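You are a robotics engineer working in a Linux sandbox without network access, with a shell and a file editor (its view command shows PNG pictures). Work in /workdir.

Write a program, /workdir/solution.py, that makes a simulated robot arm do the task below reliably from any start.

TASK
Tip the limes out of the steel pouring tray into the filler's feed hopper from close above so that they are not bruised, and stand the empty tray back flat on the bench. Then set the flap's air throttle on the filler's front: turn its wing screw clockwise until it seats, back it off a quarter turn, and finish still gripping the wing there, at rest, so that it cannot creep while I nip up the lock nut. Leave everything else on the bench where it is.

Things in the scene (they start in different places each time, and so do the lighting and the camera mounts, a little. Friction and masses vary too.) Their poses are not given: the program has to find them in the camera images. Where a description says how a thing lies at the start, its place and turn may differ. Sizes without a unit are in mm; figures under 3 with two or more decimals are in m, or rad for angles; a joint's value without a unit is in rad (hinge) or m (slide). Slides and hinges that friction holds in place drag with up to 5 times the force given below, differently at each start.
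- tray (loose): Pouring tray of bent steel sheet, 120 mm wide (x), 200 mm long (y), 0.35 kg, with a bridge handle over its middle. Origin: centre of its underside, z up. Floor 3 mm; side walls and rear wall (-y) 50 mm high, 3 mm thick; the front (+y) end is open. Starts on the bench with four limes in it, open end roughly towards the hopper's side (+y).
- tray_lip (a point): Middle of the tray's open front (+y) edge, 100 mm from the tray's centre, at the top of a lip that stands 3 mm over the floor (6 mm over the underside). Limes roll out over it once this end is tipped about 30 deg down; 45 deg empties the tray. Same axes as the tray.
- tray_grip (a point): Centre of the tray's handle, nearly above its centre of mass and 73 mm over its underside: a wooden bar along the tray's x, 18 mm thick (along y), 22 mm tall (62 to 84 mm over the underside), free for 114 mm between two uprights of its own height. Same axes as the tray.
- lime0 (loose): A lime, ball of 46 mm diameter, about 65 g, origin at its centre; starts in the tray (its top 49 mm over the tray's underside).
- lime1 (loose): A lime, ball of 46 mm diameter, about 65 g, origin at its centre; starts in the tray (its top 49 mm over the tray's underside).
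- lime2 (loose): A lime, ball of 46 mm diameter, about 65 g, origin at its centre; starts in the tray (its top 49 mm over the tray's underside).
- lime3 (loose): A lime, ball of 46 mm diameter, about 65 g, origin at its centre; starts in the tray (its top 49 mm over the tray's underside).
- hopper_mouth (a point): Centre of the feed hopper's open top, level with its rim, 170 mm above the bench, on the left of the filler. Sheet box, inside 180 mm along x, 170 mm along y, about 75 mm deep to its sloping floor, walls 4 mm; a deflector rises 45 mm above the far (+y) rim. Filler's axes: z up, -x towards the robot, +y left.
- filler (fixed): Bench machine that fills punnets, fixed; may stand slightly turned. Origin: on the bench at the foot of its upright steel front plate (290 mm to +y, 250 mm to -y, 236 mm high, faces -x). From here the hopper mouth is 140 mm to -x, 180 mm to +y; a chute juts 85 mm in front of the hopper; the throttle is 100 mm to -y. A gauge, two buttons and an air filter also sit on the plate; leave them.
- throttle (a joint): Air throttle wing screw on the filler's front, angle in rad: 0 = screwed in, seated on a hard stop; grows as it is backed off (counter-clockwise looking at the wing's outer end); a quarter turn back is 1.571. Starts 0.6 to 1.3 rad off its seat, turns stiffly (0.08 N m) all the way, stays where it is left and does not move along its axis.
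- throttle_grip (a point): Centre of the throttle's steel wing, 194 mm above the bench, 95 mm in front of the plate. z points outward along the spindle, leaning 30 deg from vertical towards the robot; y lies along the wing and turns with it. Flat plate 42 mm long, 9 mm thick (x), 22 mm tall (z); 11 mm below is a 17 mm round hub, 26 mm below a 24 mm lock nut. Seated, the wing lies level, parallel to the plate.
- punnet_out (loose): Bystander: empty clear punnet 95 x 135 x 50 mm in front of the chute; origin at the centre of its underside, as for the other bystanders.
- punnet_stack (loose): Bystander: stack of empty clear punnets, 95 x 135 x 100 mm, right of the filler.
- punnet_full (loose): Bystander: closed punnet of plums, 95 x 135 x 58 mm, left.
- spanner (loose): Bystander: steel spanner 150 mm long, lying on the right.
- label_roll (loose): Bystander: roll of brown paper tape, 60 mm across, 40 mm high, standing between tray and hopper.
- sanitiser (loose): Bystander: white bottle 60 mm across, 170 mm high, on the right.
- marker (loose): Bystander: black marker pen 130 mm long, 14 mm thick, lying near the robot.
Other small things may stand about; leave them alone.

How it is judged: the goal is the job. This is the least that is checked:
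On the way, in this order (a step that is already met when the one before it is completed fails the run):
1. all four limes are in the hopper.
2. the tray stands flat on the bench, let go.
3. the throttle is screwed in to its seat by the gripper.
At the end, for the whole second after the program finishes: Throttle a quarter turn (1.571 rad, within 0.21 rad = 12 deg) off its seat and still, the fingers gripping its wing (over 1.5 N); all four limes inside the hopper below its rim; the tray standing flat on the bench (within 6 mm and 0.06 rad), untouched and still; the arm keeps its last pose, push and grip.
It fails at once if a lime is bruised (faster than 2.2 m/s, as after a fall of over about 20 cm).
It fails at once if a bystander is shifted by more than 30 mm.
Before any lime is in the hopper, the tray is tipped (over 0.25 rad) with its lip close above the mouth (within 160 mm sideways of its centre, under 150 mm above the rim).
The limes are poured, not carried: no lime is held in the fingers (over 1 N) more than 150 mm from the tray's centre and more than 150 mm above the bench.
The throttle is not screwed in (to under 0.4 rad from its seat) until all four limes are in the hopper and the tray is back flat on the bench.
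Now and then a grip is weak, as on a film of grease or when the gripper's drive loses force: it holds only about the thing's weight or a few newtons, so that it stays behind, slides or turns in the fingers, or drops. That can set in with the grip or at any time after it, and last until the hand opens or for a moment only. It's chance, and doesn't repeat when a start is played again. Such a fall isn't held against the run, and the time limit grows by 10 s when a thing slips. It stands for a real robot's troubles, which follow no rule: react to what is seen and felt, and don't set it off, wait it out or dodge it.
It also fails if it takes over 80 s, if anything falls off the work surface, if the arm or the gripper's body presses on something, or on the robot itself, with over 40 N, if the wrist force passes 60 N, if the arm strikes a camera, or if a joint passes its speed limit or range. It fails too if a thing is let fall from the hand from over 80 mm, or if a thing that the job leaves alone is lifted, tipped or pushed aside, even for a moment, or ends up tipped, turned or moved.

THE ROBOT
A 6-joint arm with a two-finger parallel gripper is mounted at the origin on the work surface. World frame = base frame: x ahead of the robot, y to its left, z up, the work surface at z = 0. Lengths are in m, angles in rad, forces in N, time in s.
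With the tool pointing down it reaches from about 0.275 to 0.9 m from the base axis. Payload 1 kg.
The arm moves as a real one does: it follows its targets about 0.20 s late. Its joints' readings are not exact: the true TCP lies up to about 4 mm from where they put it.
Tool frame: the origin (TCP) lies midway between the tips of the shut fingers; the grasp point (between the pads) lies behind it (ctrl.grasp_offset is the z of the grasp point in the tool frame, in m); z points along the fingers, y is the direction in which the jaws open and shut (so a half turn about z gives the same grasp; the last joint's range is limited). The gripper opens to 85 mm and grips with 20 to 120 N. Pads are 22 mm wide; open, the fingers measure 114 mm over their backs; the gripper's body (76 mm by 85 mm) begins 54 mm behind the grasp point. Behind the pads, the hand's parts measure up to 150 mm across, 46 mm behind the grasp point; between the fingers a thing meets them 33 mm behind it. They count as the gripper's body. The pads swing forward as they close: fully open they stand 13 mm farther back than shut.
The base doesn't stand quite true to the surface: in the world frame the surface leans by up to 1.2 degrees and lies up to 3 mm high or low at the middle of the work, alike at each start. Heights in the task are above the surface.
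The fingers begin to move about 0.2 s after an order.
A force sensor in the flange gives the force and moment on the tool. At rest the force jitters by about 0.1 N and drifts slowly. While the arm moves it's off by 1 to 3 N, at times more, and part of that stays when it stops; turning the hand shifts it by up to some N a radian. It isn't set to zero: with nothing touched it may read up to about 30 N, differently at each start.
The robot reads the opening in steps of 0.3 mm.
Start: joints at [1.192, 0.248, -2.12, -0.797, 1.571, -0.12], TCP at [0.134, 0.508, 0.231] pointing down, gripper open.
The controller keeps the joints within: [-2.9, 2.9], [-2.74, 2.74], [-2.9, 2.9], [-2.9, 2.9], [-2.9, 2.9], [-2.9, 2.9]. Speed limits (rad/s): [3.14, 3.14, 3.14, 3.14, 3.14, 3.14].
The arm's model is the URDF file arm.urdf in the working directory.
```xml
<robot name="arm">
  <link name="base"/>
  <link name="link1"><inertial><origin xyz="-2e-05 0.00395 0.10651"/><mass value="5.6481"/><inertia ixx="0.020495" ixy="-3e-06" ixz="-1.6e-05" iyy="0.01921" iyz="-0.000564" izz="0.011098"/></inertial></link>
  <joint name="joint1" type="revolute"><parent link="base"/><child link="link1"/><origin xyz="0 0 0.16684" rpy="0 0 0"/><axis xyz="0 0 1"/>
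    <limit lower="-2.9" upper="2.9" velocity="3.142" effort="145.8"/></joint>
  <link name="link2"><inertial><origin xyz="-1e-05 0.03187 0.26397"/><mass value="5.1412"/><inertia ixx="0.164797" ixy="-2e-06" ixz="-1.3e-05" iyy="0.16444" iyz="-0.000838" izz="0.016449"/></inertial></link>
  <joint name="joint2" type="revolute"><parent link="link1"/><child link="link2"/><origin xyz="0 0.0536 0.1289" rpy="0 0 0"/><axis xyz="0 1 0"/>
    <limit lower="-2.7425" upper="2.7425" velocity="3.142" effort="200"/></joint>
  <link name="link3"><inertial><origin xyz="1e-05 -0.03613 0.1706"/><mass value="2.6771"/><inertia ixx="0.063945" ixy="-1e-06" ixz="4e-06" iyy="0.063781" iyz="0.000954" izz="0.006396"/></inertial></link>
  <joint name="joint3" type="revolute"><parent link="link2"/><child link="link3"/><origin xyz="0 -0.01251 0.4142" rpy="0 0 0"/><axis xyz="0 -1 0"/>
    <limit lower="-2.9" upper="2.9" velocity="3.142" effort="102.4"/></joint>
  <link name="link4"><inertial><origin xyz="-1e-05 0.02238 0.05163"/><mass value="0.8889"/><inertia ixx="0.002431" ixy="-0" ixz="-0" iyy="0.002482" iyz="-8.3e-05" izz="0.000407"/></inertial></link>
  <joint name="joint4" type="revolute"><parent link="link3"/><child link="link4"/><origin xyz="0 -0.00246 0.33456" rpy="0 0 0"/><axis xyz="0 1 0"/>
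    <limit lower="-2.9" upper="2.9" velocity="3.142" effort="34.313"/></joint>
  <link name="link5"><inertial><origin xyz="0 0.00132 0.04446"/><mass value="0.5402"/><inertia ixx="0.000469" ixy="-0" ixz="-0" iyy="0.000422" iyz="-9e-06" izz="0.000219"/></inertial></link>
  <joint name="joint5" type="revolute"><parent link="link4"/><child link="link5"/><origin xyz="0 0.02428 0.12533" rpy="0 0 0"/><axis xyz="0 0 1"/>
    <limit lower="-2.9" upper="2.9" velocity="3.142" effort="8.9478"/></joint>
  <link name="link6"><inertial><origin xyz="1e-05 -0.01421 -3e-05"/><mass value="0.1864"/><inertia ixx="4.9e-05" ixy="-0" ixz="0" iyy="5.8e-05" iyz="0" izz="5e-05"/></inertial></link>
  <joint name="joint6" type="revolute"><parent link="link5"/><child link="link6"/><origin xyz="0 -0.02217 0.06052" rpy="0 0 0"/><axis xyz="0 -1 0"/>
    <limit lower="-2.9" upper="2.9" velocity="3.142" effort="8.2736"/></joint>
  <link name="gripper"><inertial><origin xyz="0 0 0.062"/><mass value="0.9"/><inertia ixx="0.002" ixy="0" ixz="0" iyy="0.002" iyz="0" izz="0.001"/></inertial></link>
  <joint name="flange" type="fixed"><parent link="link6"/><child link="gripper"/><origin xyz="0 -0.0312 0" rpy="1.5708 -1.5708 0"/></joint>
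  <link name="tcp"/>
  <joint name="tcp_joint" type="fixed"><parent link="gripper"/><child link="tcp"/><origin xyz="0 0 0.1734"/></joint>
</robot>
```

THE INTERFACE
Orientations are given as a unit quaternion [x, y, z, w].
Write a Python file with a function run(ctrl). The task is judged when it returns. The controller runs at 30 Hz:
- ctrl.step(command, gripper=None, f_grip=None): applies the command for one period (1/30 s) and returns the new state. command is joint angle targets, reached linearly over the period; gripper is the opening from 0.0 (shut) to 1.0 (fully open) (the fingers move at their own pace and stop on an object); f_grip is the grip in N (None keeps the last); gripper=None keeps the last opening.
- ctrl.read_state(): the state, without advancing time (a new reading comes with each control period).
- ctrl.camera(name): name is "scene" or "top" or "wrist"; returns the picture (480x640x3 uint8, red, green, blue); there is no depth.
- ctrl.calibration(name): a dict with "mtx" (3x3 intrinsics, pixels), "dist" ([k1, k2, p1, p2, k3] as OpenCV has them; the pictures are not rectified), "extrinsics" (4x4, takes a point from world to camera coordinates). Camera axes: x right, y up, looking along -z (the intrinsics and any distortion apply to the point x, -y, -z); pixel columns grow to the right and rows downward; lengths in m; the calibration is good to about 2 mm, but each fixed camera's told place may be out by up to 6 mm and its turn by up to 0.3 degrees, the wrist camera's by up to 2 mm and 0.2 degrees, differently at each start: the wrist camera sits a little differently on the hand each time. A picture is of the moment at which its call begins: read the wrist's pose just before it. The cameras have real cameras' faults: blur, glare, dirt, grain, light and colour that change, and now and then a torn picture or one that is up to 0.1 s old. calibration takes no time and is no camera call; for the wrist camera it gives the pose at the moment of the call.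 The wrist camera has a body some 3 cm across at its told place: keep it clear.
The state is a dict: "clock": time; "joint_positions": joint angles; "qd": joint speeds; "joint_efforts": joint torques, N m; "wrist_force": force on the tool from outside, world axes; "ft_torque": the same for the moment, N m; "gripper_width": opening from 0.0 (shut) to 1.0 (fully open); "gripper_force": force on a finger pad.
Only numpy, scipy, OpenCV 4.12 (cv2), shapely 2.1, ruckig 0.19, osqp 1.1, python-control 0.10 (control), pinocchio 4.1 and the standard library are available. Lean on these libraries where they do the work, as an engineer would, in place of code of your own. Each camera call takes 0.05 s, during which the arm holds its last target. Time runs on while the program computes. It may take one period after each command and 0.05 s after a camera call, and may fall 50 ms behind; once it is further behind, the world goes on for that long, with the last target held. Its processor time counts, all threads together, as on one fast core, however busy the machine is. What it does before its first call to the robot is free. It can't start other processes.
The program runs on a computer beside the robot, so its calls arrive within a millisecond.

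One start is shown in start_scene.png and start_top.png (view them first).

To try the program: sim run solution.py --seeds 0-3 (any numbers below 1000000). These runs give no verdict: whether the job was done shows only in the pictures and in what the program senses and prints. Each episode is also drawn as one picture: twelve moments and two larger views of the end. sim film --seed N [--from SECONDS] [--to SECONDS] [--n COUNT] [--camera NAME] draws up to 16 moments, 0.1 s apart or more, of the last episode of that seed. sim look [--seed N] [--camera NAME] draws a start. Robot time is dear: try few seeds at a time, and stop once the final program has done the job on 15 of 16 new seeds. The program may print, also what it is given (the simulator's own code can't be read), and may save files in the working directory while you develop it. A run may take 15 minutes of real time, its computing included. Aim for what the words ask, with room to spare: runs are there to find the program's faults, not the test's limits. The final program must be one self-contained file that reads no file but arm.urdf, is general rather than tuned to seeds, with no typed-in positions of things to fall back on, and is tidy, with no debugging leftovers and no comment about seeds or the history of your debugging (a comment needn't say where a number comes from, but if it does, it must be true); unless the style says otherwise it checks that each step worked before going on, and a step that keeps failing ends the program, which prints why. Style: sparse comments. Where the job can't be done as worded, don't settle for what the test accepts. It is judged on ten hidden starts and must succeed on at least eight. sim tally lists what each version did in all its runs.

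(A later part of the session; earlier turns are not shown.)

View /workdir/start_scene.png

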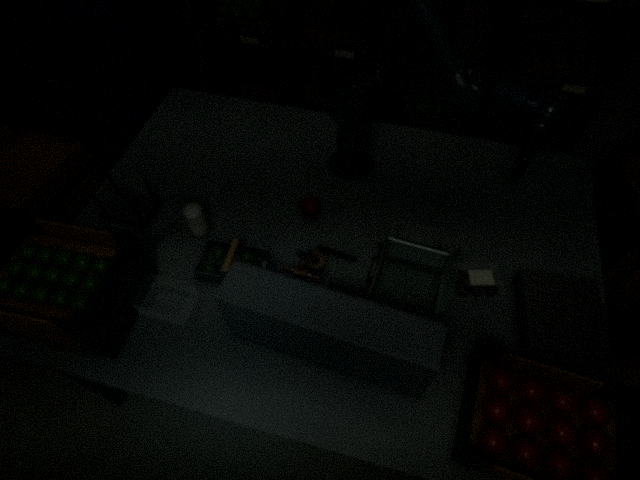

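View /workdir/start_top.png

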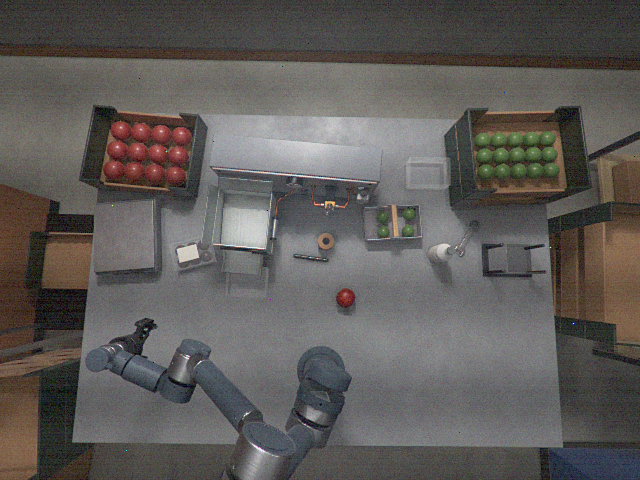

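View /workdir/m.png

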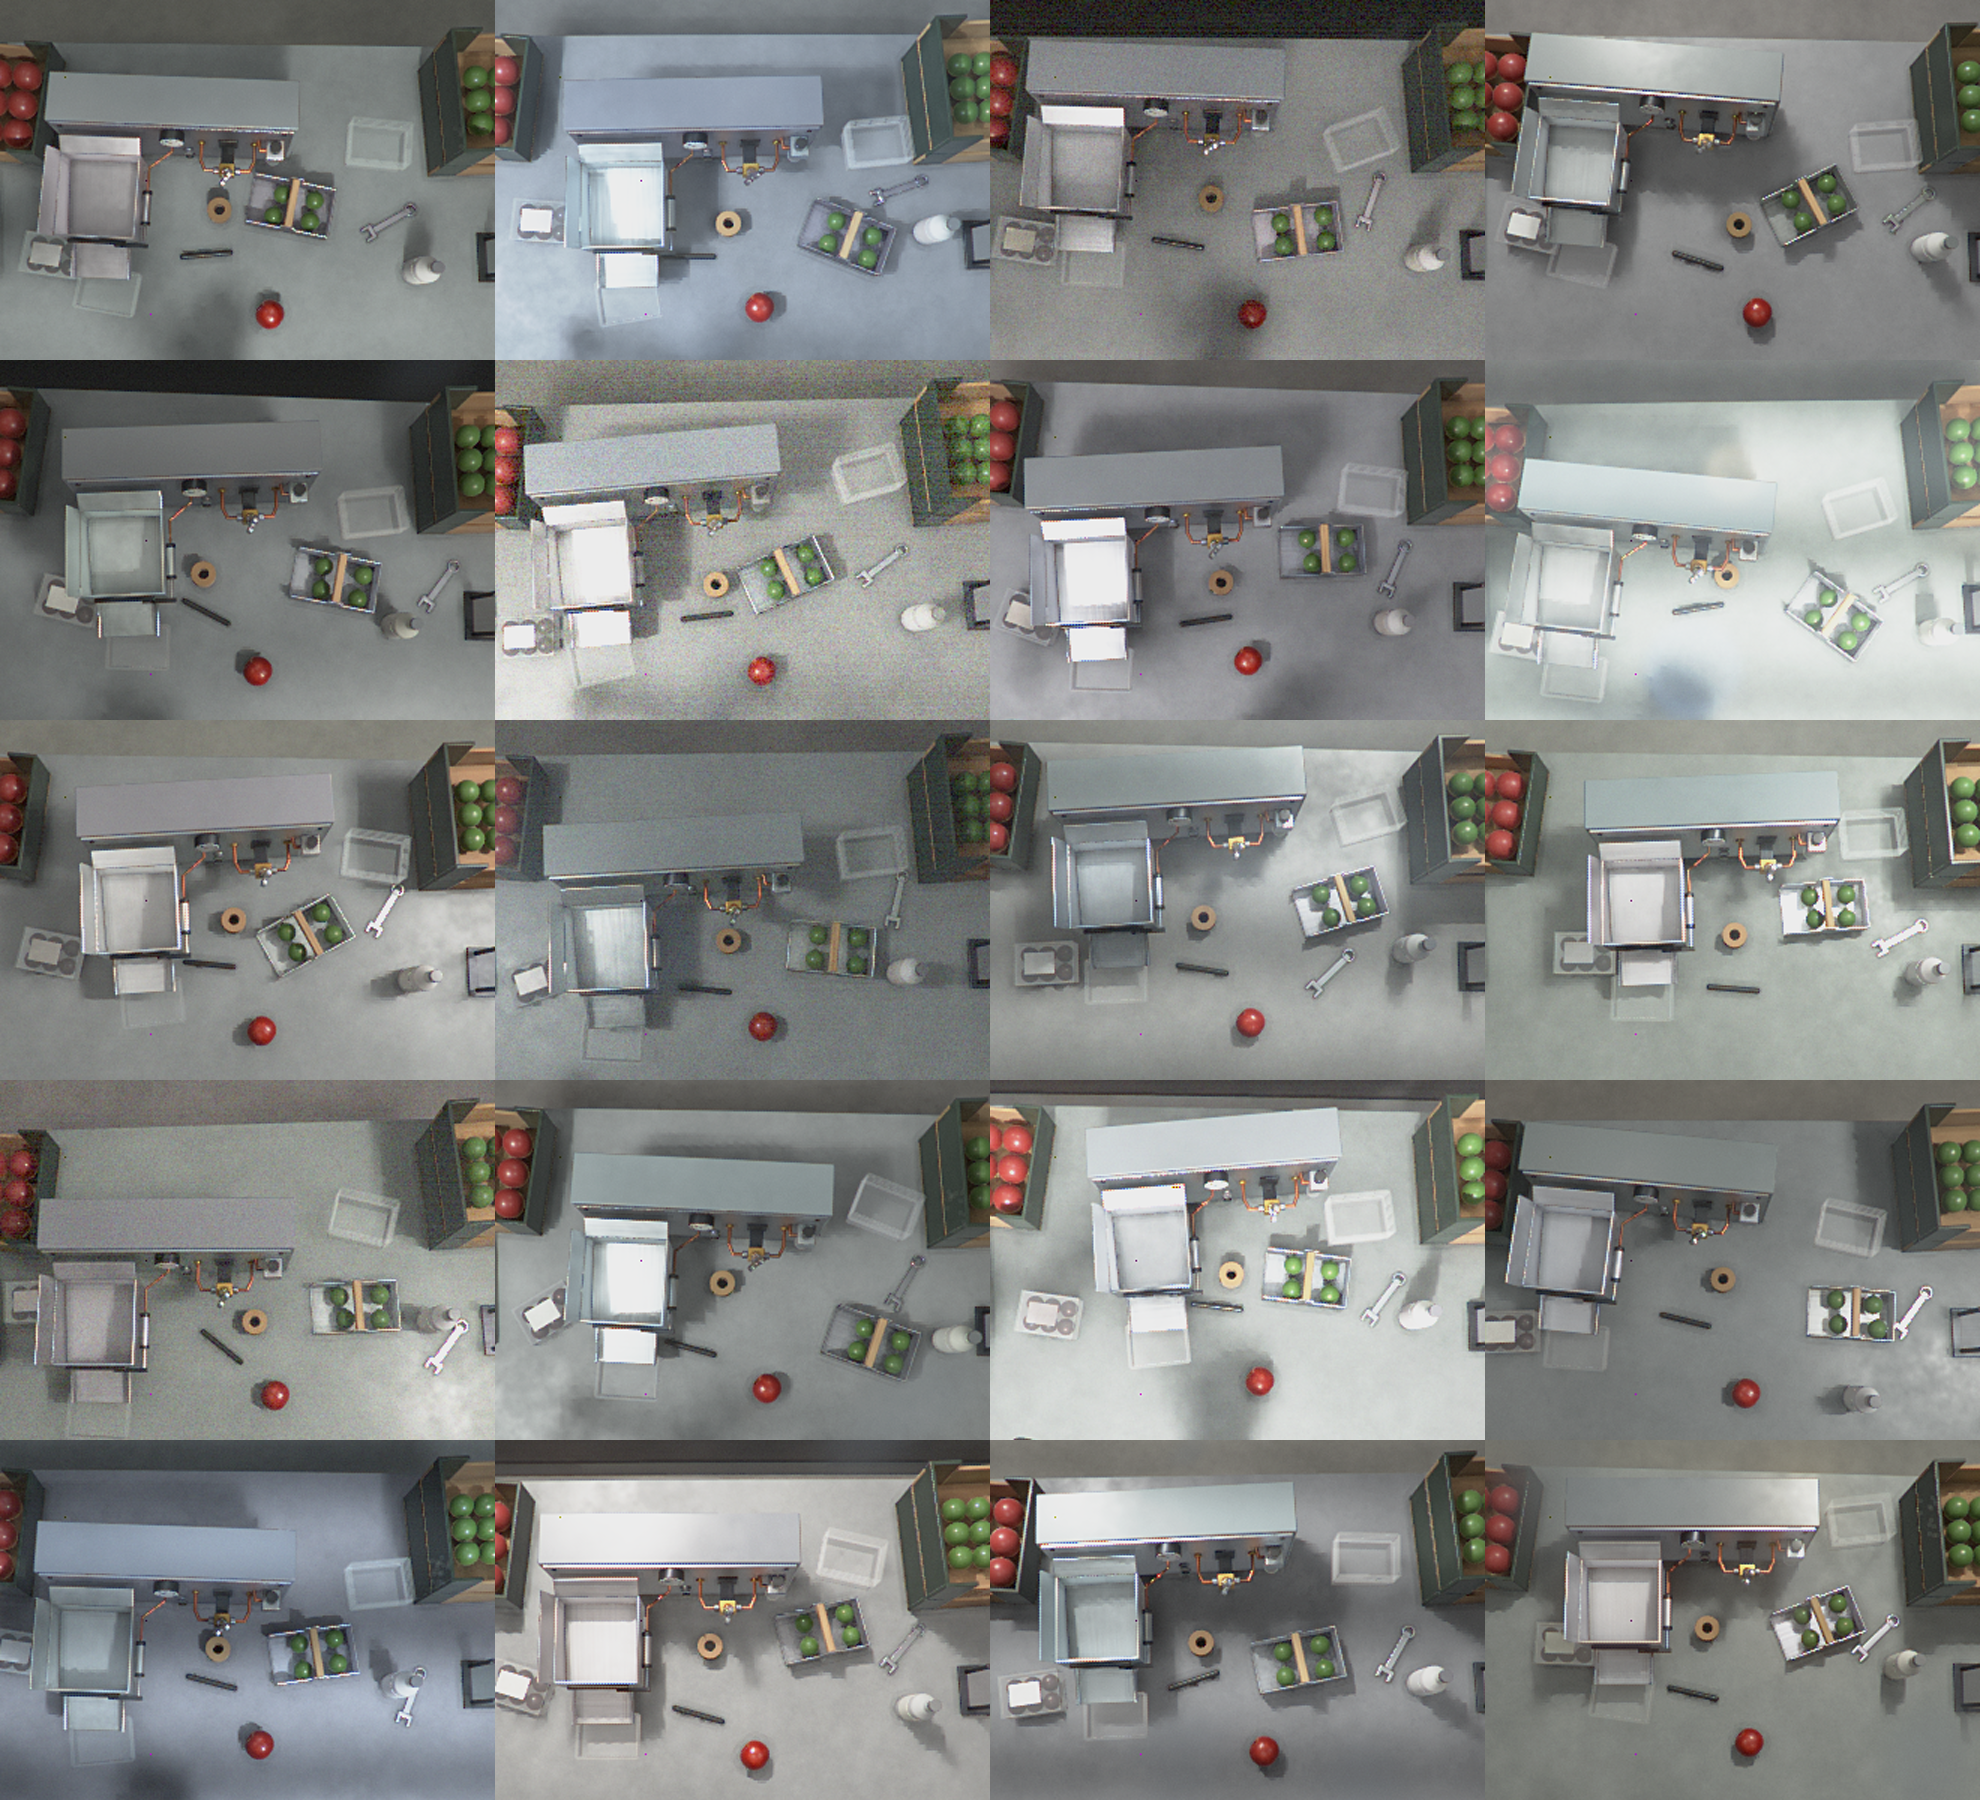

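```bash
cd /workdir; mkdir -p data; cat > p0.py <<'E'
import numpy as np, pickle, os
def run(ctrl):
    np.set_printoptions(precision=4,suppress=True)
    s=ctrl.read_state(); print(s, ctrl.grasp_offset, [a for a in dir(ctrl) if not a.startswith('_')])
    d={'s':s}
    for c in ('top','scene','wrist'):
        k=ctrl.calibration(c); print(c,k); d[c]=(k,[ctrl.camera(c) for _ in range(4)])
    pickle.dump(d,open('data/p0.pkl','wb'))
E
sim run p0.py --seeds 1; ls data pics
```

```text
seed 1: ran (1.9 s)
  peaks (forces smoothed over 0.04 s; joint_speed as a share of its limit): {'wrist_N': 0.04, 'joint_speed': 0.0}
  printed:
    {'clock': 0.0, 'joint_positions': array([ 1.192 ,  0.2476, -2.1267, -0.7908,  1.5709, -0.1201]), 'qd': array([-0.0008,  0.0005, -0.0017,  0.0003, -0.0006,  0.0004]), 'joint_efforts': array([ -0.327 , -27.7633,  11.8144,  -3.4384,  -0.0129,   0.0038]), 'wrist_force': array([  1.5996, -11.5159,  -5.0529]), 'ft_torque': array([-0.1261,  0.0391, -0.1197]), 'gripper_force': 0.0, 'gripper_width': 0.9983606557377049} -0.0187 ['MotionError', 'calibration', 'camera', 'grasp_offset', 'read_state', 'step']
    top {'mtx': array([[366.35,   0.  , 321.98],
           [  0.  , 366.46, 233.03],
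           [  0.  ,   0.  ,   1.  ]]), 'dist': array([-0.0326,  0.0369, -0.0002, -0.0002, -0.0128]), 'extrinsics': array([[-0.0204, -0.9997, -0.0127,  0.0195],
           [ 0.9902, -0.022 ,  0.1381, -0.4798],
           [-0.1383, -0.0097,  0.9903, -1.2855],
           [ 0.    ,  0.    ,  0.    ,  1.    ]])}
    scene {'mtx': array([[429.8,   0. , 320.5],
           [  0. , 429.6, 239.9],
           [  0. ,   0. ,   1. ]]), 'dist': array([-0.028 ,  0.0185,  0.    ,  0.    ,  0.    ]), 'extrinsics': array([[-0.2436,  0.9697,  0.0181,  0.0934],
           [-0.8106, -0.2138,  0.5452,  0.3087],
           [ 0.5325,  0.1181,  0.8381, -1.5409],
           [ 0.    ,  0.    ,  0.    ,  1.    ]])}
    wrist {'mtx': array([[604.8,   0. , 310.6],
           [  0. , 604.8, 247.8],
           [  0. ,   0. ,   1. ]]), 'dist': array([0.0177, 0.    , 0.    , 0.    , 0.    ]), 'extrinsics': array([[ 0.9669, -0.2551, -0.0007,  0.007 ],
           [ 0.245 ,  0.9295, -0.2758, -0.4634],
           [ 0.071 ,  0.2665,  0.9612, -0.516 ],
           [ 0.    ,  0.    ,  0.    ,  1.    ]])}
1 run
data:
p0.pkl

pics:
look_1.png
look_10.png
look_11.png
look_12.png
look_13.png
look_14.png
look_15.png
look_16.png
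look_17.png
look_18.png
look_19.png
look_2.png
look_20.png
look_21.png
look_22.png
look_23.png
look_24.png
look_25.png
look_26.png
look_27.png
look_28.png
look_29.png
look_3.png
look_30.png
look_31.png
look_32.png
look_33.png
look_34.png
look_35.png
look_36.png
look_4.png
look_5.png
look_6.png
look_7.png
look_8.png
look_9.png
```

```bash
cd /workdir; cat > a.py <<'E'
import numpy as np, pickle, pinocchio as pin, cv2
np.set_printoptions(precision=4,suppress=True)
d=pickle.load(open('data/p0.pkl','rb'))
m=pin.buildModelFromUrdf('arm.urdf'); da=m.createData(); f=m.getFrameId('tcp')
pin.framesForwardKinematics(m,da,d['s']['joint_positions']); T=da.oMf[f].homogeneous; print(T)
print(np.linalg.inv(T)@np.linalg.inv(d['wrist'][0]['extrinsics']))
for c in ('top','scene'): print(np.linalg.inv(d[c][0]['extrinsics']))
k=d['top'][0]; E=np.linalg.inv(k['extrinsics'])
def bp(u,v,z):
    x,y=cv2.undistortPoints(np.array([[[u,v]]],float),k['mtx'],k['dist'])[0,0]
    r=E[:3,:3]@[x,-y,-1]; return E[:3,3]+r*(z-E[2,3])/r[2]
print(bp(362,222,.084),bp(328,211,.17),bp(246,238,.17),bp(441,260,.1),bp(347,297,.04))
im=np.mean(d['top'][1],0).astype(np.uint8)
cv2.imwrite('m.png',cv2.resize(im[130:330,180:460,::-1],None,fx=5,fy=5,interpolation=cv2.INTER_CUBIC))
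E
python3 a.py
```

View /workdir/m.png

```text
[[ 0.2558  0.9667 -0.0048  0.1326]
 [ 0.9667 -0.2558 -0.0118  0.5033]
 [-0.0127 -0.0017 -0.9999  0.2273]
 [ 0.      0.      0.      1.    ]]
[[ 0.0008  0.9646  0.2635  0.0654]
 [ 1.     -0.0005 -0.0012 -0.0068]
 [-0.001   0.2635 -0.9646 -0.1417]
 [ 0.      0.      0.      1.    ]]
[[-0.0204  0.9902 -0.1383  0.2977]
 [-0.9997 -0.022  -0.0097 -0.0036]
 [-0.0127  0.1381  0.9903  1.3395]
 [ 0.      0.      0.      1.    ]]
[[-0.2436 -0.8106  0.5325  1.0936]
 [ 0.9697 -0.2138  0.1181  0.1575]
 [ 0.0181  0.5452  0.8381  1.1214]
 [ 0.      0.      0.      1.    ]]
[ 0.5086 -0.131   0.084 ] [ 0.5329 -0.0131  0.17  ] [0.4503 0.2536 0.17  ] [ 0.3699 -0.3917  0.1   ] [ 0.2515 -0.0737  0.04  ]
```

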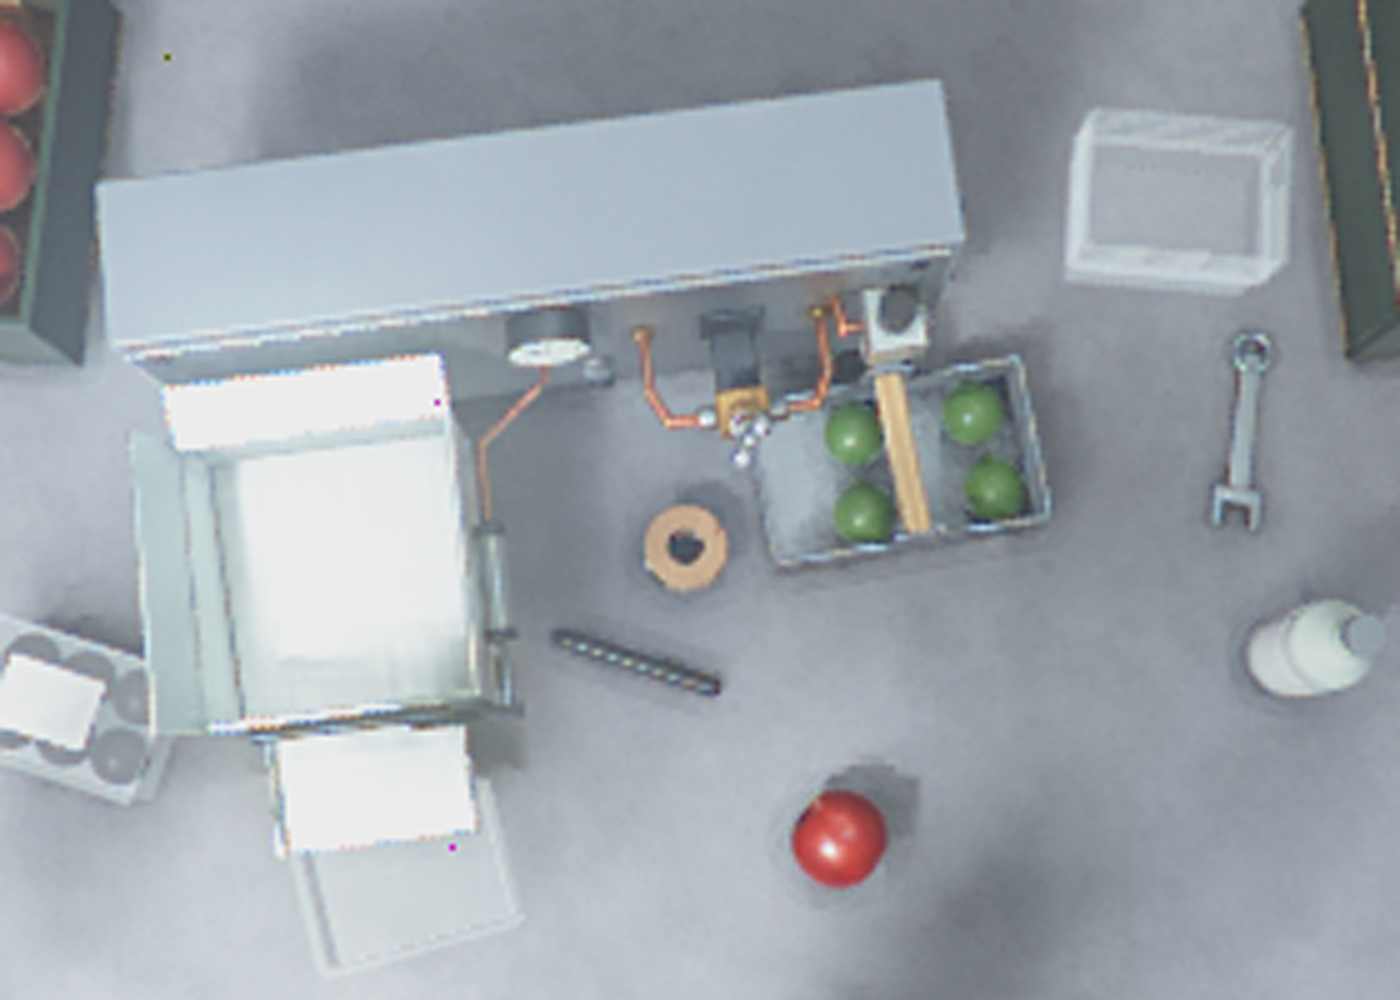

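```bash
cd /workdir; for s in $(seq 24 47); do p=$(sim look --seed $s --camera top | awk '{print $2}'); mv $p looks/top_$s.png; done; rm pics/look*; cat > a.py <<'E'
import numpy as np, pickle, cv2
d=pickle.load(open('data/p0.pkl','rb')); k=d['top'][0]
def proj(P):
    c=(P@k['extrinsics'][:3,:3].T+k['extrinsics'][:3,3])*[1,-1,-1]
    return cv2.projectPoints(c.reshape(-1,3),np.zeros(3),np.zeros(3),k['mtx'],k['dist'])[0].reshape(P.shape[:-1]+(2,)).astype(np.float32)
xs=np.arange(.8,.25,-.002); ys=np.arange(.45,-.55,-.002)
X,Y=np.meshgrid(xs,ys,indexing='ij'); M=proj(np.dstack([X,Y,X*0+.16]))
out=[]
for s in [0,1,2,6,9,11,13,18,24,25,26,27,28,29]:
    im=cv2.imread(f'looks/top_{s}.png')[...,::-1].astype(np.float32)
    o=cv2.remap(im,M,None,cv2.INTER_LINEAR)
    g=np.median(o.reshape(-1,3),0); o2=cv2.GaussianBlur(o*g.mean()/g,(0,0),1)
    r,gg,b=np.moveaxis(o2,2,0); t=o2.sum(2)/3+20
    f=np.dstack([(r-b)/t*255*1.3,(gg-np.maximum(r,b))/t*255*3,t*0])
    out.append(np.hstack([o,np.clip(f,0,255)]))
cv2.imwrite('m.png',np.vstack([np.hstack(out[2*i:2*i+2]) for i in range(7)])[...,::-1])
E
python3 a.py
```

View /workdir/m.png

```text
[ WARN:0@0.371] global loadsave.cpp:1063 imwrite_ Unsupported depth image for selected encoder is fallbacked to CV_8U.
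```

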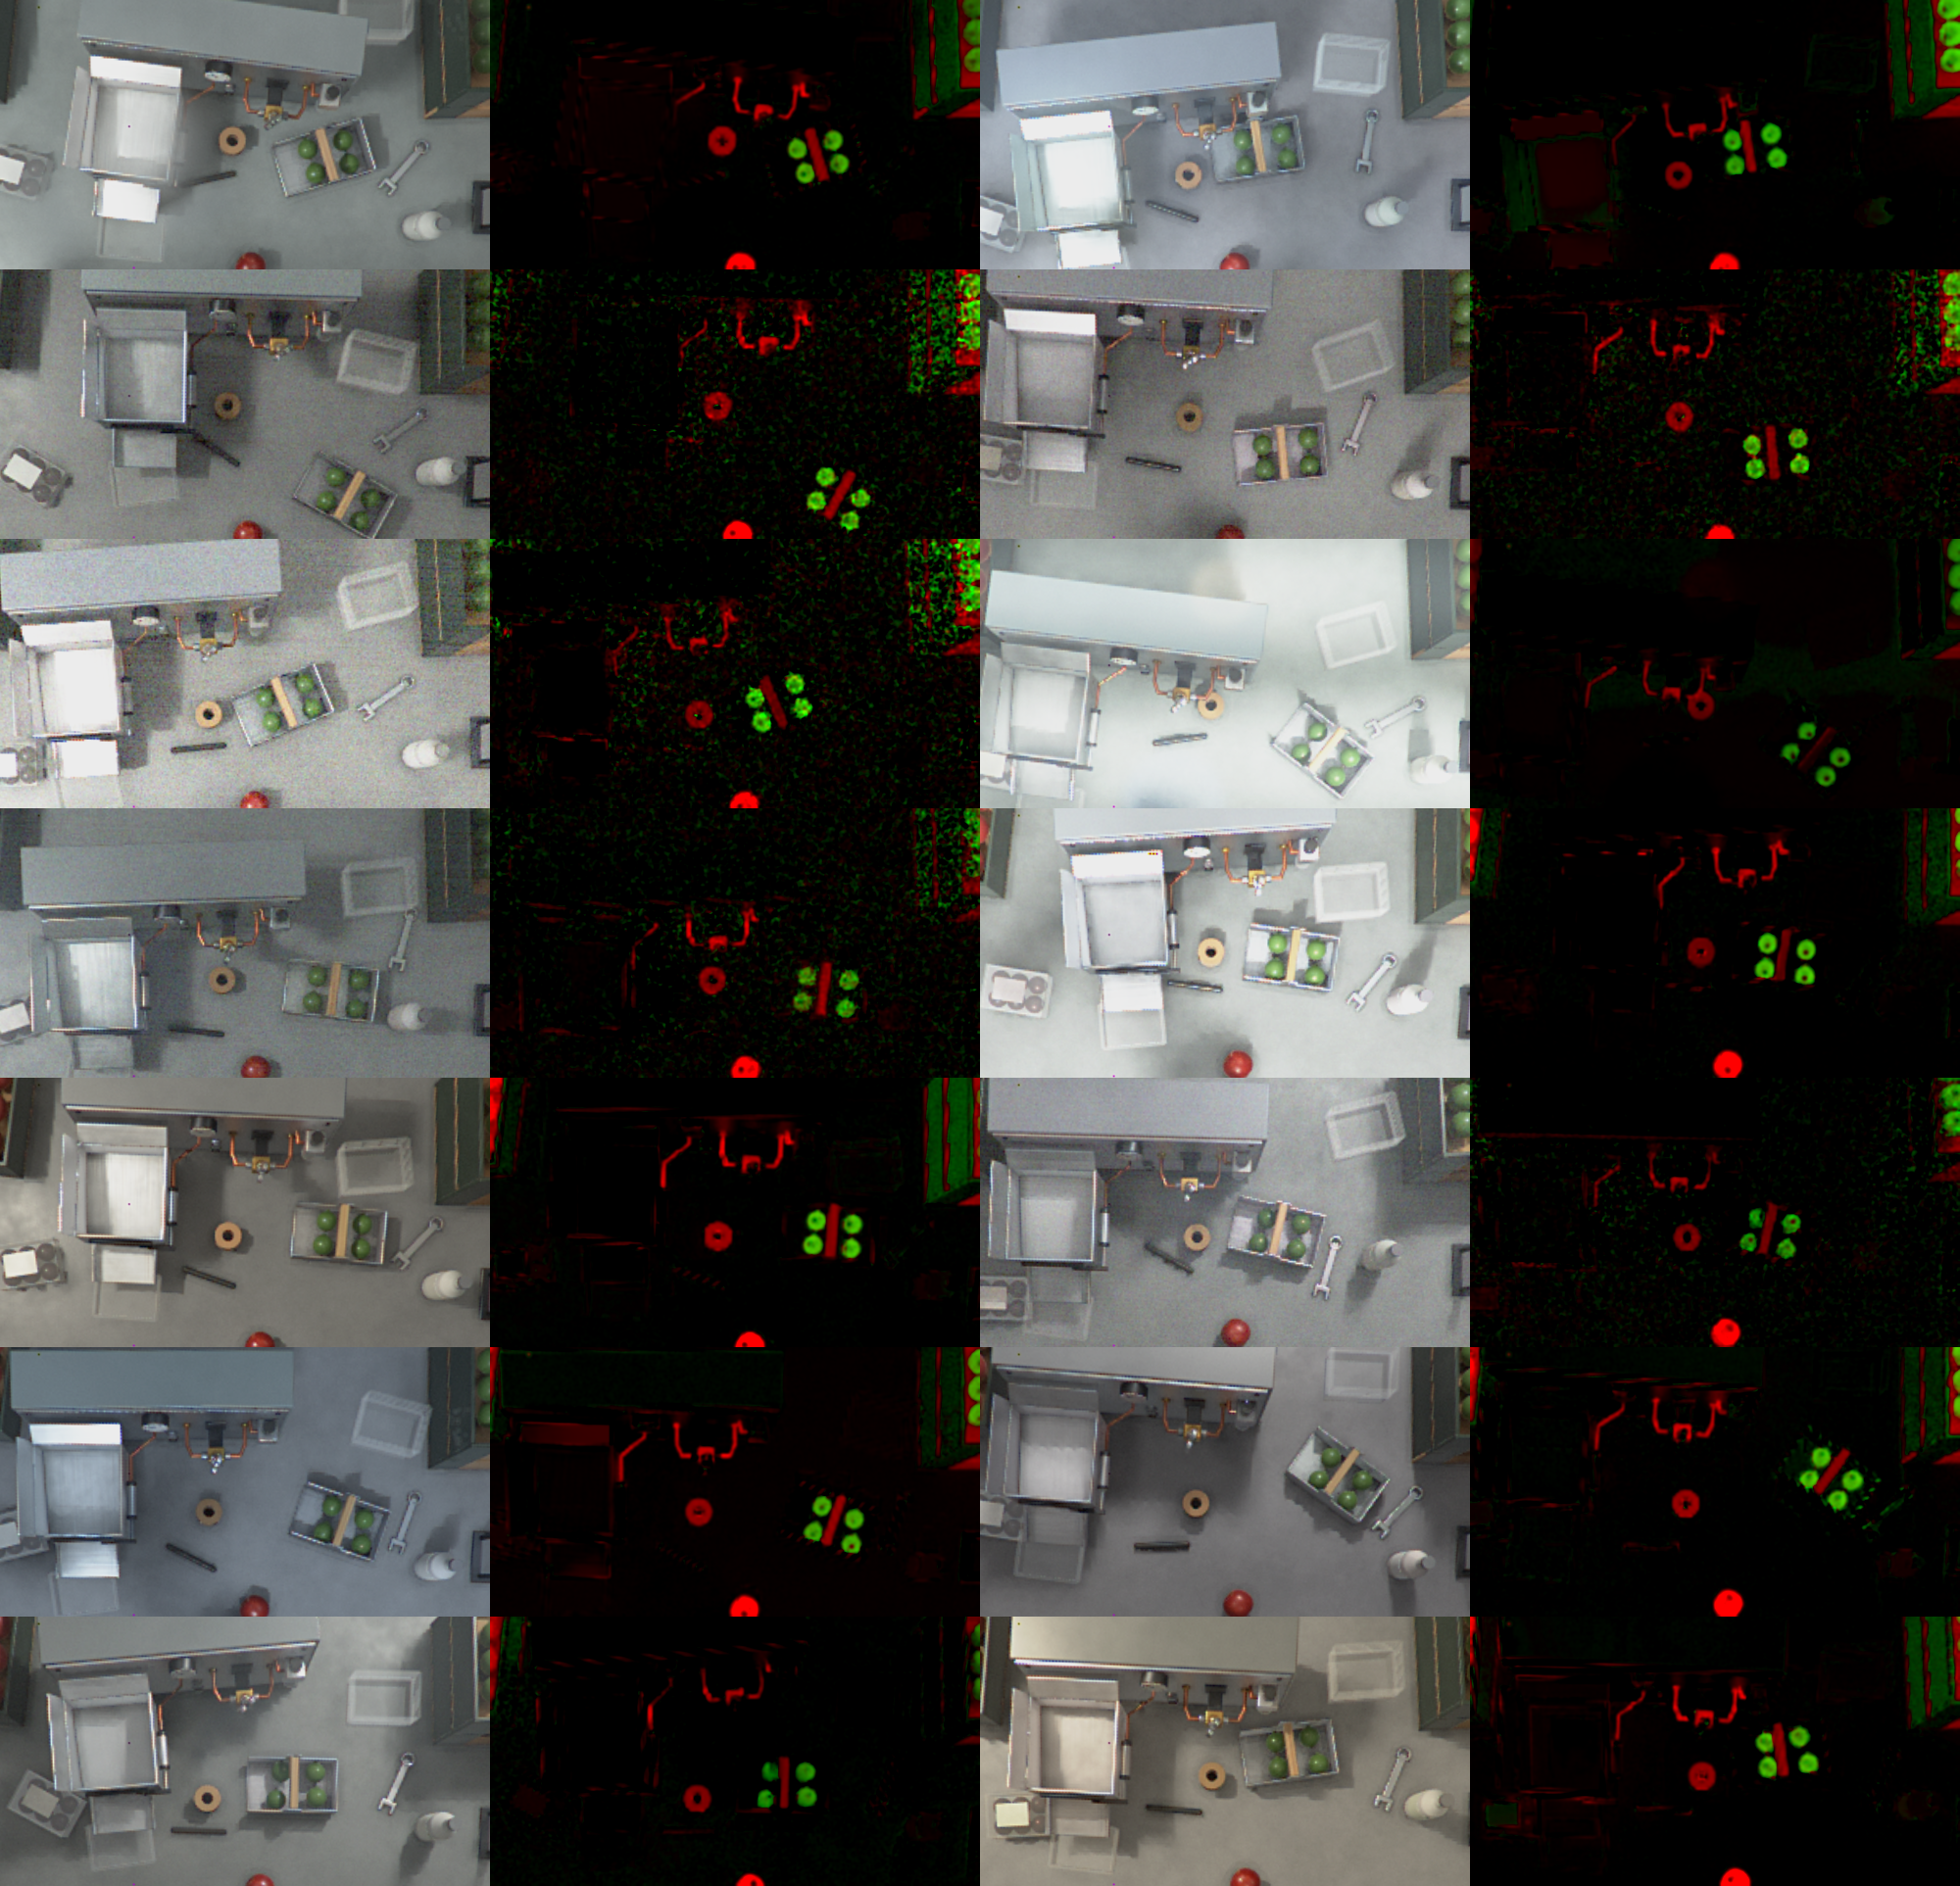

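```bash
cd /workdir; cat > lib0.py <<'E'
import cv2
import numpy as np
import pinocchio as pin
from scipy.spatial.transform import Rotation as Rot
cv2.setNumThreads(1)
DT=1/30
def pose(p=(0,0,0),R=None):
    T=np.eye(4); T[:3,3]=p
    if R is not None: T[:3,:3]=R
    return T
def rot(axis,a): return pose(R=Rot.from_euler(axis,a).as_matrix())
DOWN=rot('x',np.pi)
def apply(T,P): return np.asarray(P,float)@T[:3,:3].T+T[:3,3]
class View:
    def __init__(s,img,cal): s.img=img; s.cal=cal
    def project(s,P):
        c=apply(s.cal['extrinsics'],P); x=c[...,0]/-c[...,2]; y=c[...,1]/c[...,2]
        k1,k2,p1,p2,k3=s.cal['dist']; r=x*x+y*y; f=1+r*(k1+r*(k2+r*k3)); K=s.cal['mtx']
        u=x*f+2*p1*x*y+p2*(r+2*x*x); v=y*f+p1*(r+2*y*y)+2*p2*x*y
        return np.stack([K[0,0]*u+K[0,2],K[1,1]*v+K[1,2]],-1).astype(np.float32)
def colour(img):
    img=img.astype(np.float32)
    g=np.median(img[::4,::4].reshape(-1,3),0)+1; o=cv2.GaussianBlur(img*(g.mean()/g).astype(np.float32),(0,0),.8)
    r,gg,b=cv2.split(o); t=(r+gg+b)/3+20
    return (r-b)/t,(gg-np.maximum(r,b))/t,(r-gg)/t
RES=.003
xs=np.arange(.2,.8,RES); ys=np.arange(-.55,.4,RES)
def ortho(v,f,z):
    X,Y=np.meshgrid(xs,ys,indexing='ij'); return cv2.remap(f,v.project(np.dstack([X,Y,X*0+z])),None,cv2.INTER_LINEAR)
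def match(F,segs,half,yaws):
    best=(-1,)
    for a in yaws:
        t=np.zeros((2*half+1,)*2,np.float32); R=rot('z',a)[:2,:2]
        for p,q,w in segs:
            A,B=[tuple(np.round(((R@c)[::-1]/RES+half)*16).astype(int)) for c in (p,q)]
            cv2.line(t,A,B,1,max(1,round(w/RES)),8,4)
        t=cv2.GaussianBlur(t,(0,0),1)
        s=cv2.matchTemplate(F,t,cv2.TM_CCOEFF_NORMED); _,m,_,(j,i)=cv2.minMaxLoc(s)
        if m>best[0]: best=(m,xs[i+half],ys[j+half],a)
    return best
def coarse(v):
    w,g,rg=colour(v.img); w=np.clip(w,0,.6)*(rg>0)
    segs=[]
    for s in (-1,1):
        segs+=[((.035,s*.066),(-.015,s*.066),.008),((-.015,s*.066),(-.036,s*.05),.008),((-.036,s*.05),(-.036,s*.03),.008)]
    segs+=[((-.02,-.008),(-.02,.008),.016)]
    f=match(ortho(v,w,.16),segs,20+10,np.arange(-.2,.21,.04))
    t=match(ortho(v,w,.084),[((-.05,0),(.05,0),.018)],24,np.arange(-.8,.81,.08))
    return f,t
class Arm:
    def __init__(s,ctrl):
        s.m=pin.buildModelFromUrdf('arm.urdf'); s.d=s.m.createData(); s.f=s.m.getFrameId('tcp')
        s.c=ctrl; s.s=ctrl.read_state(); s.q=np.array(s.s['joint_positions']); s.T=s.fk(s.q); s.log=[]
    def fk(s,q):
        pin.framesForwardKinematics(s.m,s.d,np.asarray(q)); return s.d.oMf[s.f].homogeneous.copy()
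    def ik(s,T,q):
        q=q.copy()
        for _ in range(50):
            e=pin.log6(pin.SE3(np.linalg.inv(s.fk(q))@T)).vector
            if np.abs(e).max()<1e-6: break
            J=pin.computeFrameJacobian(s.m,s.d,q,s.f,pin.LOCAL)
            dq=np.linalg.solve(J.T@J+1e-6*np.eye(6),J.T@e); q+=dq/max(1,np.abs(dq).max()/.3)
        return q
    def step(s,T=None,**k):
        if T is not None: s.q=s.ik(T,s.q); s.T=T
        s.s=s.c.step(s.q,**k); s.log.append((s.q.copy(),s.s))
    def move(s,T,t):
        A=s.T; w=Rot.from_matrix(T[:3,:3]@A[:3,:3].T).as_rotvec(); n=int(t*30)
        for i in range(1,n+1):
            u=i/n; u=u**3*(10-15*u+6*u*u)
            s.step(pose(A[:3,3]+u*(T[:3,3]-A[:3,3]),Rot.from_rotvec(u*w).as_matrix()@A[:3,:3]))
    def wait(s,t,**k):
        for _ in range(int(t*30)): s.step(**k)
E
cat > p1.py <<'E'
import pickle,time
def run(ctrl):
    a=Arm(ctrl); D={}
    def snap(n,c,k=3):
        cal=ctrl.calibration(c); D[n]=dict(cal=cal,imgs=[ctrl.camera(c) for _ in range(k)],T=a.fk(a.s['joint_positions']),cmd=a.T)
        return View(np.median(D[n]['imgs'],0),cal)
    v=snap('top','top'); snap('scene','scene'); f,t=coarse(v); print(f,t)
    F=pose([f[1],f[2],0])@rot('z',f[3])@pose([.038,.1,0]); Tr=pose([t[1],t[2],0])@rot('z',t[3])
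    D['F']=F; D['Tr']=Tr
    a.move(F@pose([-.17,.18,.40])@DOWN@rot('y',.2),2.2); a.wait(.6); snap('hop','wrist')
    W=F@pose([-.095,-.1,.194])@rot('y',-np.pi/6)
    for n,d,y in (('w0',.13,0),('w1',.05,0),('w2',.05,-.7),('w3',.05,-1.57)):
        a.move(W@rot('z',y)@pose([0,0,d])@DOWN,1.5 if n=='w0' else 1.); a.wait(.6); snap(n,'wrist')
    a.move(Tr@pose([0,0,.073])@rot('y',-.4)@pose([0,0,.22])@DOWN,1.5); a.wait(.6); snap('t0','wrist')
    a.wait(1.2,gripper=0); snap('shut','wrist')
    D['log']=a.log
    pickle.dump(D,open('data/c_%d_%d.pkl'%(f[1]*1000,t[1]*1000),'wb'))
E
cat > a.py <<'E'
from lib0 import *
import pickle,time
k=pickle.load(open('data/p0.pkl','rb'))['top'][0]
for s in range(48):
    t=time.time(); f,tr=coarse(View(cv2.imread(f'looks/top_{s}.png')[...,::-1],k)); print(s,np.round(f,3),np.round(tr,3),round(time.time()-t,2))
E
python3 a.py
```

```text
0 [ 0.781  0.695 -0.313 -0.08 ] [ 1.     0.662 -0.355 -0.8  ] 0.06
1 [ 1.     0.575 -0.235 -0.2  ] [ 1.     0.611 -0.226 -0.8  ] 0.05
2 [ 0.642  0.68  -0.121  0.   ] [ 0.98   0.344 -0.28  -0.48 ] 0.05
3 [ 1.     0.506 -0.193 -0.2  ] [ 1.     0.542 -0.169 -0.8  ] 0.06
4 [ 1.     0.635 -0.235 -0.2  ] [ 1.     0.716 -0.334 -0.8  ] 0.06
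5 [ 1.     0.62  -0.259 -0.2  ] [ 1.     0.395 -0.166 -0.8  ] 0.06
6 [ 1.     0.641 -0.223 -0.2  ] [ 1.     0.668 -0.253 -0.8  ] 0.05
7 [ 1.     0.494  0.092 -0.2  ] [ 1.     0.713 -0.28  -0.72 ] 0.05
8 [ 1.     0.413 -0.076 -0.2  ] [ 1.     0.485 -0.085 -0.8  ] 0.05
9 [0.632 0.617 0.029 0.04 ] [ 0.975  0.479 -0.136  0.4  ] 0.05
10 [ 1.     0.668 -0.241 -0.2  ] [ 1.     0.425 -0.133 -0.8  ] 0.05
11 [1.    0.689 0.053 0.04 ] [ 1.     0.566 -0.352 -0.8  ] 0.05
12 [ 1.     0.704 -0.298 -0.2  ] [ 1.     0.713 -0.343 -0.8  ] 0.06
13 [ 0.554  0.557 -0.016  0.04 ] [ 0.969  0.44  -0.244 -0.16 ] 0.05
14 [ 1.     0.44  -0.109 -0.2  ] [ 1.     0.56  -0.151 -0.8  ] 0.05
15 [ 0.618  0.65  -0.118  0.04 ] [ 1.     0.722 -0.361 -0.8  ] 0.05
16 [ 1.     0.593 -0.31  -0.2  ] [ 1.     0.581 -0.187 -0.8  ] 0.05
17 [ 1.     0.395 -0.169 -0.2  ] [ 1.     0.365 -0.169 -0.8  ] 0.05
18 [ 1.     0.644 -0.316 -0.2  ] [ 1.     0.722 -0.304 -0.72 ] 0.05
19 [ 1.     0.587 -0.16  -0.2  ] [ 1.     0.392 -0.055 -0.8  ] 0.05
20 [ 1.     0.629 -0.295 -0.2  ] [ 1.     0.671 -0.274 -0.8  ] 0.06
21 [ 1.     0.671 -0.25  -0.12 ] [ 1.     0.347 -0.157 -0.8  ] 0.05
22 [ 0.69   0.662 -0.013  0.04 ] [ 0.998  0.728 -0.379  0.56 ] 0.05
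23 [ 1.     0.71  -0.316 -0.12 ] [ 1.     0.398 -0.07  -0.8  ] 0.05
24 [ 1.     0.68  -0.316 -0.2  ] [ 1.     0.698 -0.319 -0.8  ] 0.05
25 [ 1.     0.638 -0.259 -0.2  ] [ 1.     0.686 -0.301 -0.8  ] 0.05
26 [ 1.     0.626 -0.265 -0.2  ] [ 1.     0.65  -0.211 -0.8  ] 0.05
27 [ 1.     0.527 -0.151 -0.16 ] [ 1.     0.449 -0.121 -0.8  ] 0.05
28 [ 1.     0.704 -0.298 -0.12 ] [ 1.     0.605 -0.295 -0.8  ] 0.06
29 [ 1.     0.662 -0.331 -0.2  ] [ 1.     0.398 -0.19  -0.8  ] 0.05
30 [ 0.665  0.632 -0.055  0.   ] [ 1.     0.617 -0.319 -0.8  ] 0.05
31 [ 1.     0.593 -0.289 -0.2  ] [ 1.     0.611 -0.328 -0.8  ] 0.05
32 [ 1.     0.62  -0.271 -0.2  ] [ 1.     0.584 -0.31  -0.8  ] 0.05
33 [ 1.     0.701 -0.319  0.2  ] [ 1.     0.716 -0.361 -0.8  ] 0.05
34 [ 1.     0.683 -0.241  0.04 ] [ 1.     0.359 -0.169 -0.72 ] 0.05
35 [ 1.     0.383 -0.166 -0.12 ] [ 1.     0.359 -0.157 -0.8  ] 0.05
36 [ 1.     0.563 -0.295 -0.2  ] [ 1.     0.563 -0.265 -0.8  ] 0.05
37 [ 1.     0.665 -0.325 -0.2  ] [ 1.     0.602 -0.28  -0.8  ] 0.05
38 [ 1.     0.698 -0.277 -0.12 ] [ 1.     0.371 -0.187 -0.8  ] 0.05
39 [ 0.98   0.707 -0.142  0.04 ] [ 1.     0.587 -0.283 -0.8  ] 0.05
40 [ 1.     0.665 -0.283 -0.2  ] [ 1.    0.41 -0.16 -0.8 ] 0.05
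41 [ 1.     0.5   -0.169 -0.2  ] [ 1.     0.473 -0.139 -0.8  ] 0.05
42 [ 1.     0.626 -0.292 -0.2  ] [ 1.     0.575 -0.298 -0.72 ] 0.05
43 [ 1.     0.542 -0.31  -0.2  ] [ 1.     0.392 -0.085 -0.8  ] 0.05
44 [ 1.     0.671 -0.25  -0.16 ] [ 1.     0.671 -0.355 -0.8  ] 0.05
45 [ 1.     0.554 -0.313 -0.2  ] [ 1.     0.542 -0.34  -0.8  ] 0.05
46 [ 1.     0.608 -0.292 -0.2  ] [ 1.     0.458 -0.151 -0.8  ] 0.05
47 [ 1.     0.635 -0.328 -0.2  ] [ 1.     0.38  -0.187 -0.8  ] 0.05
```

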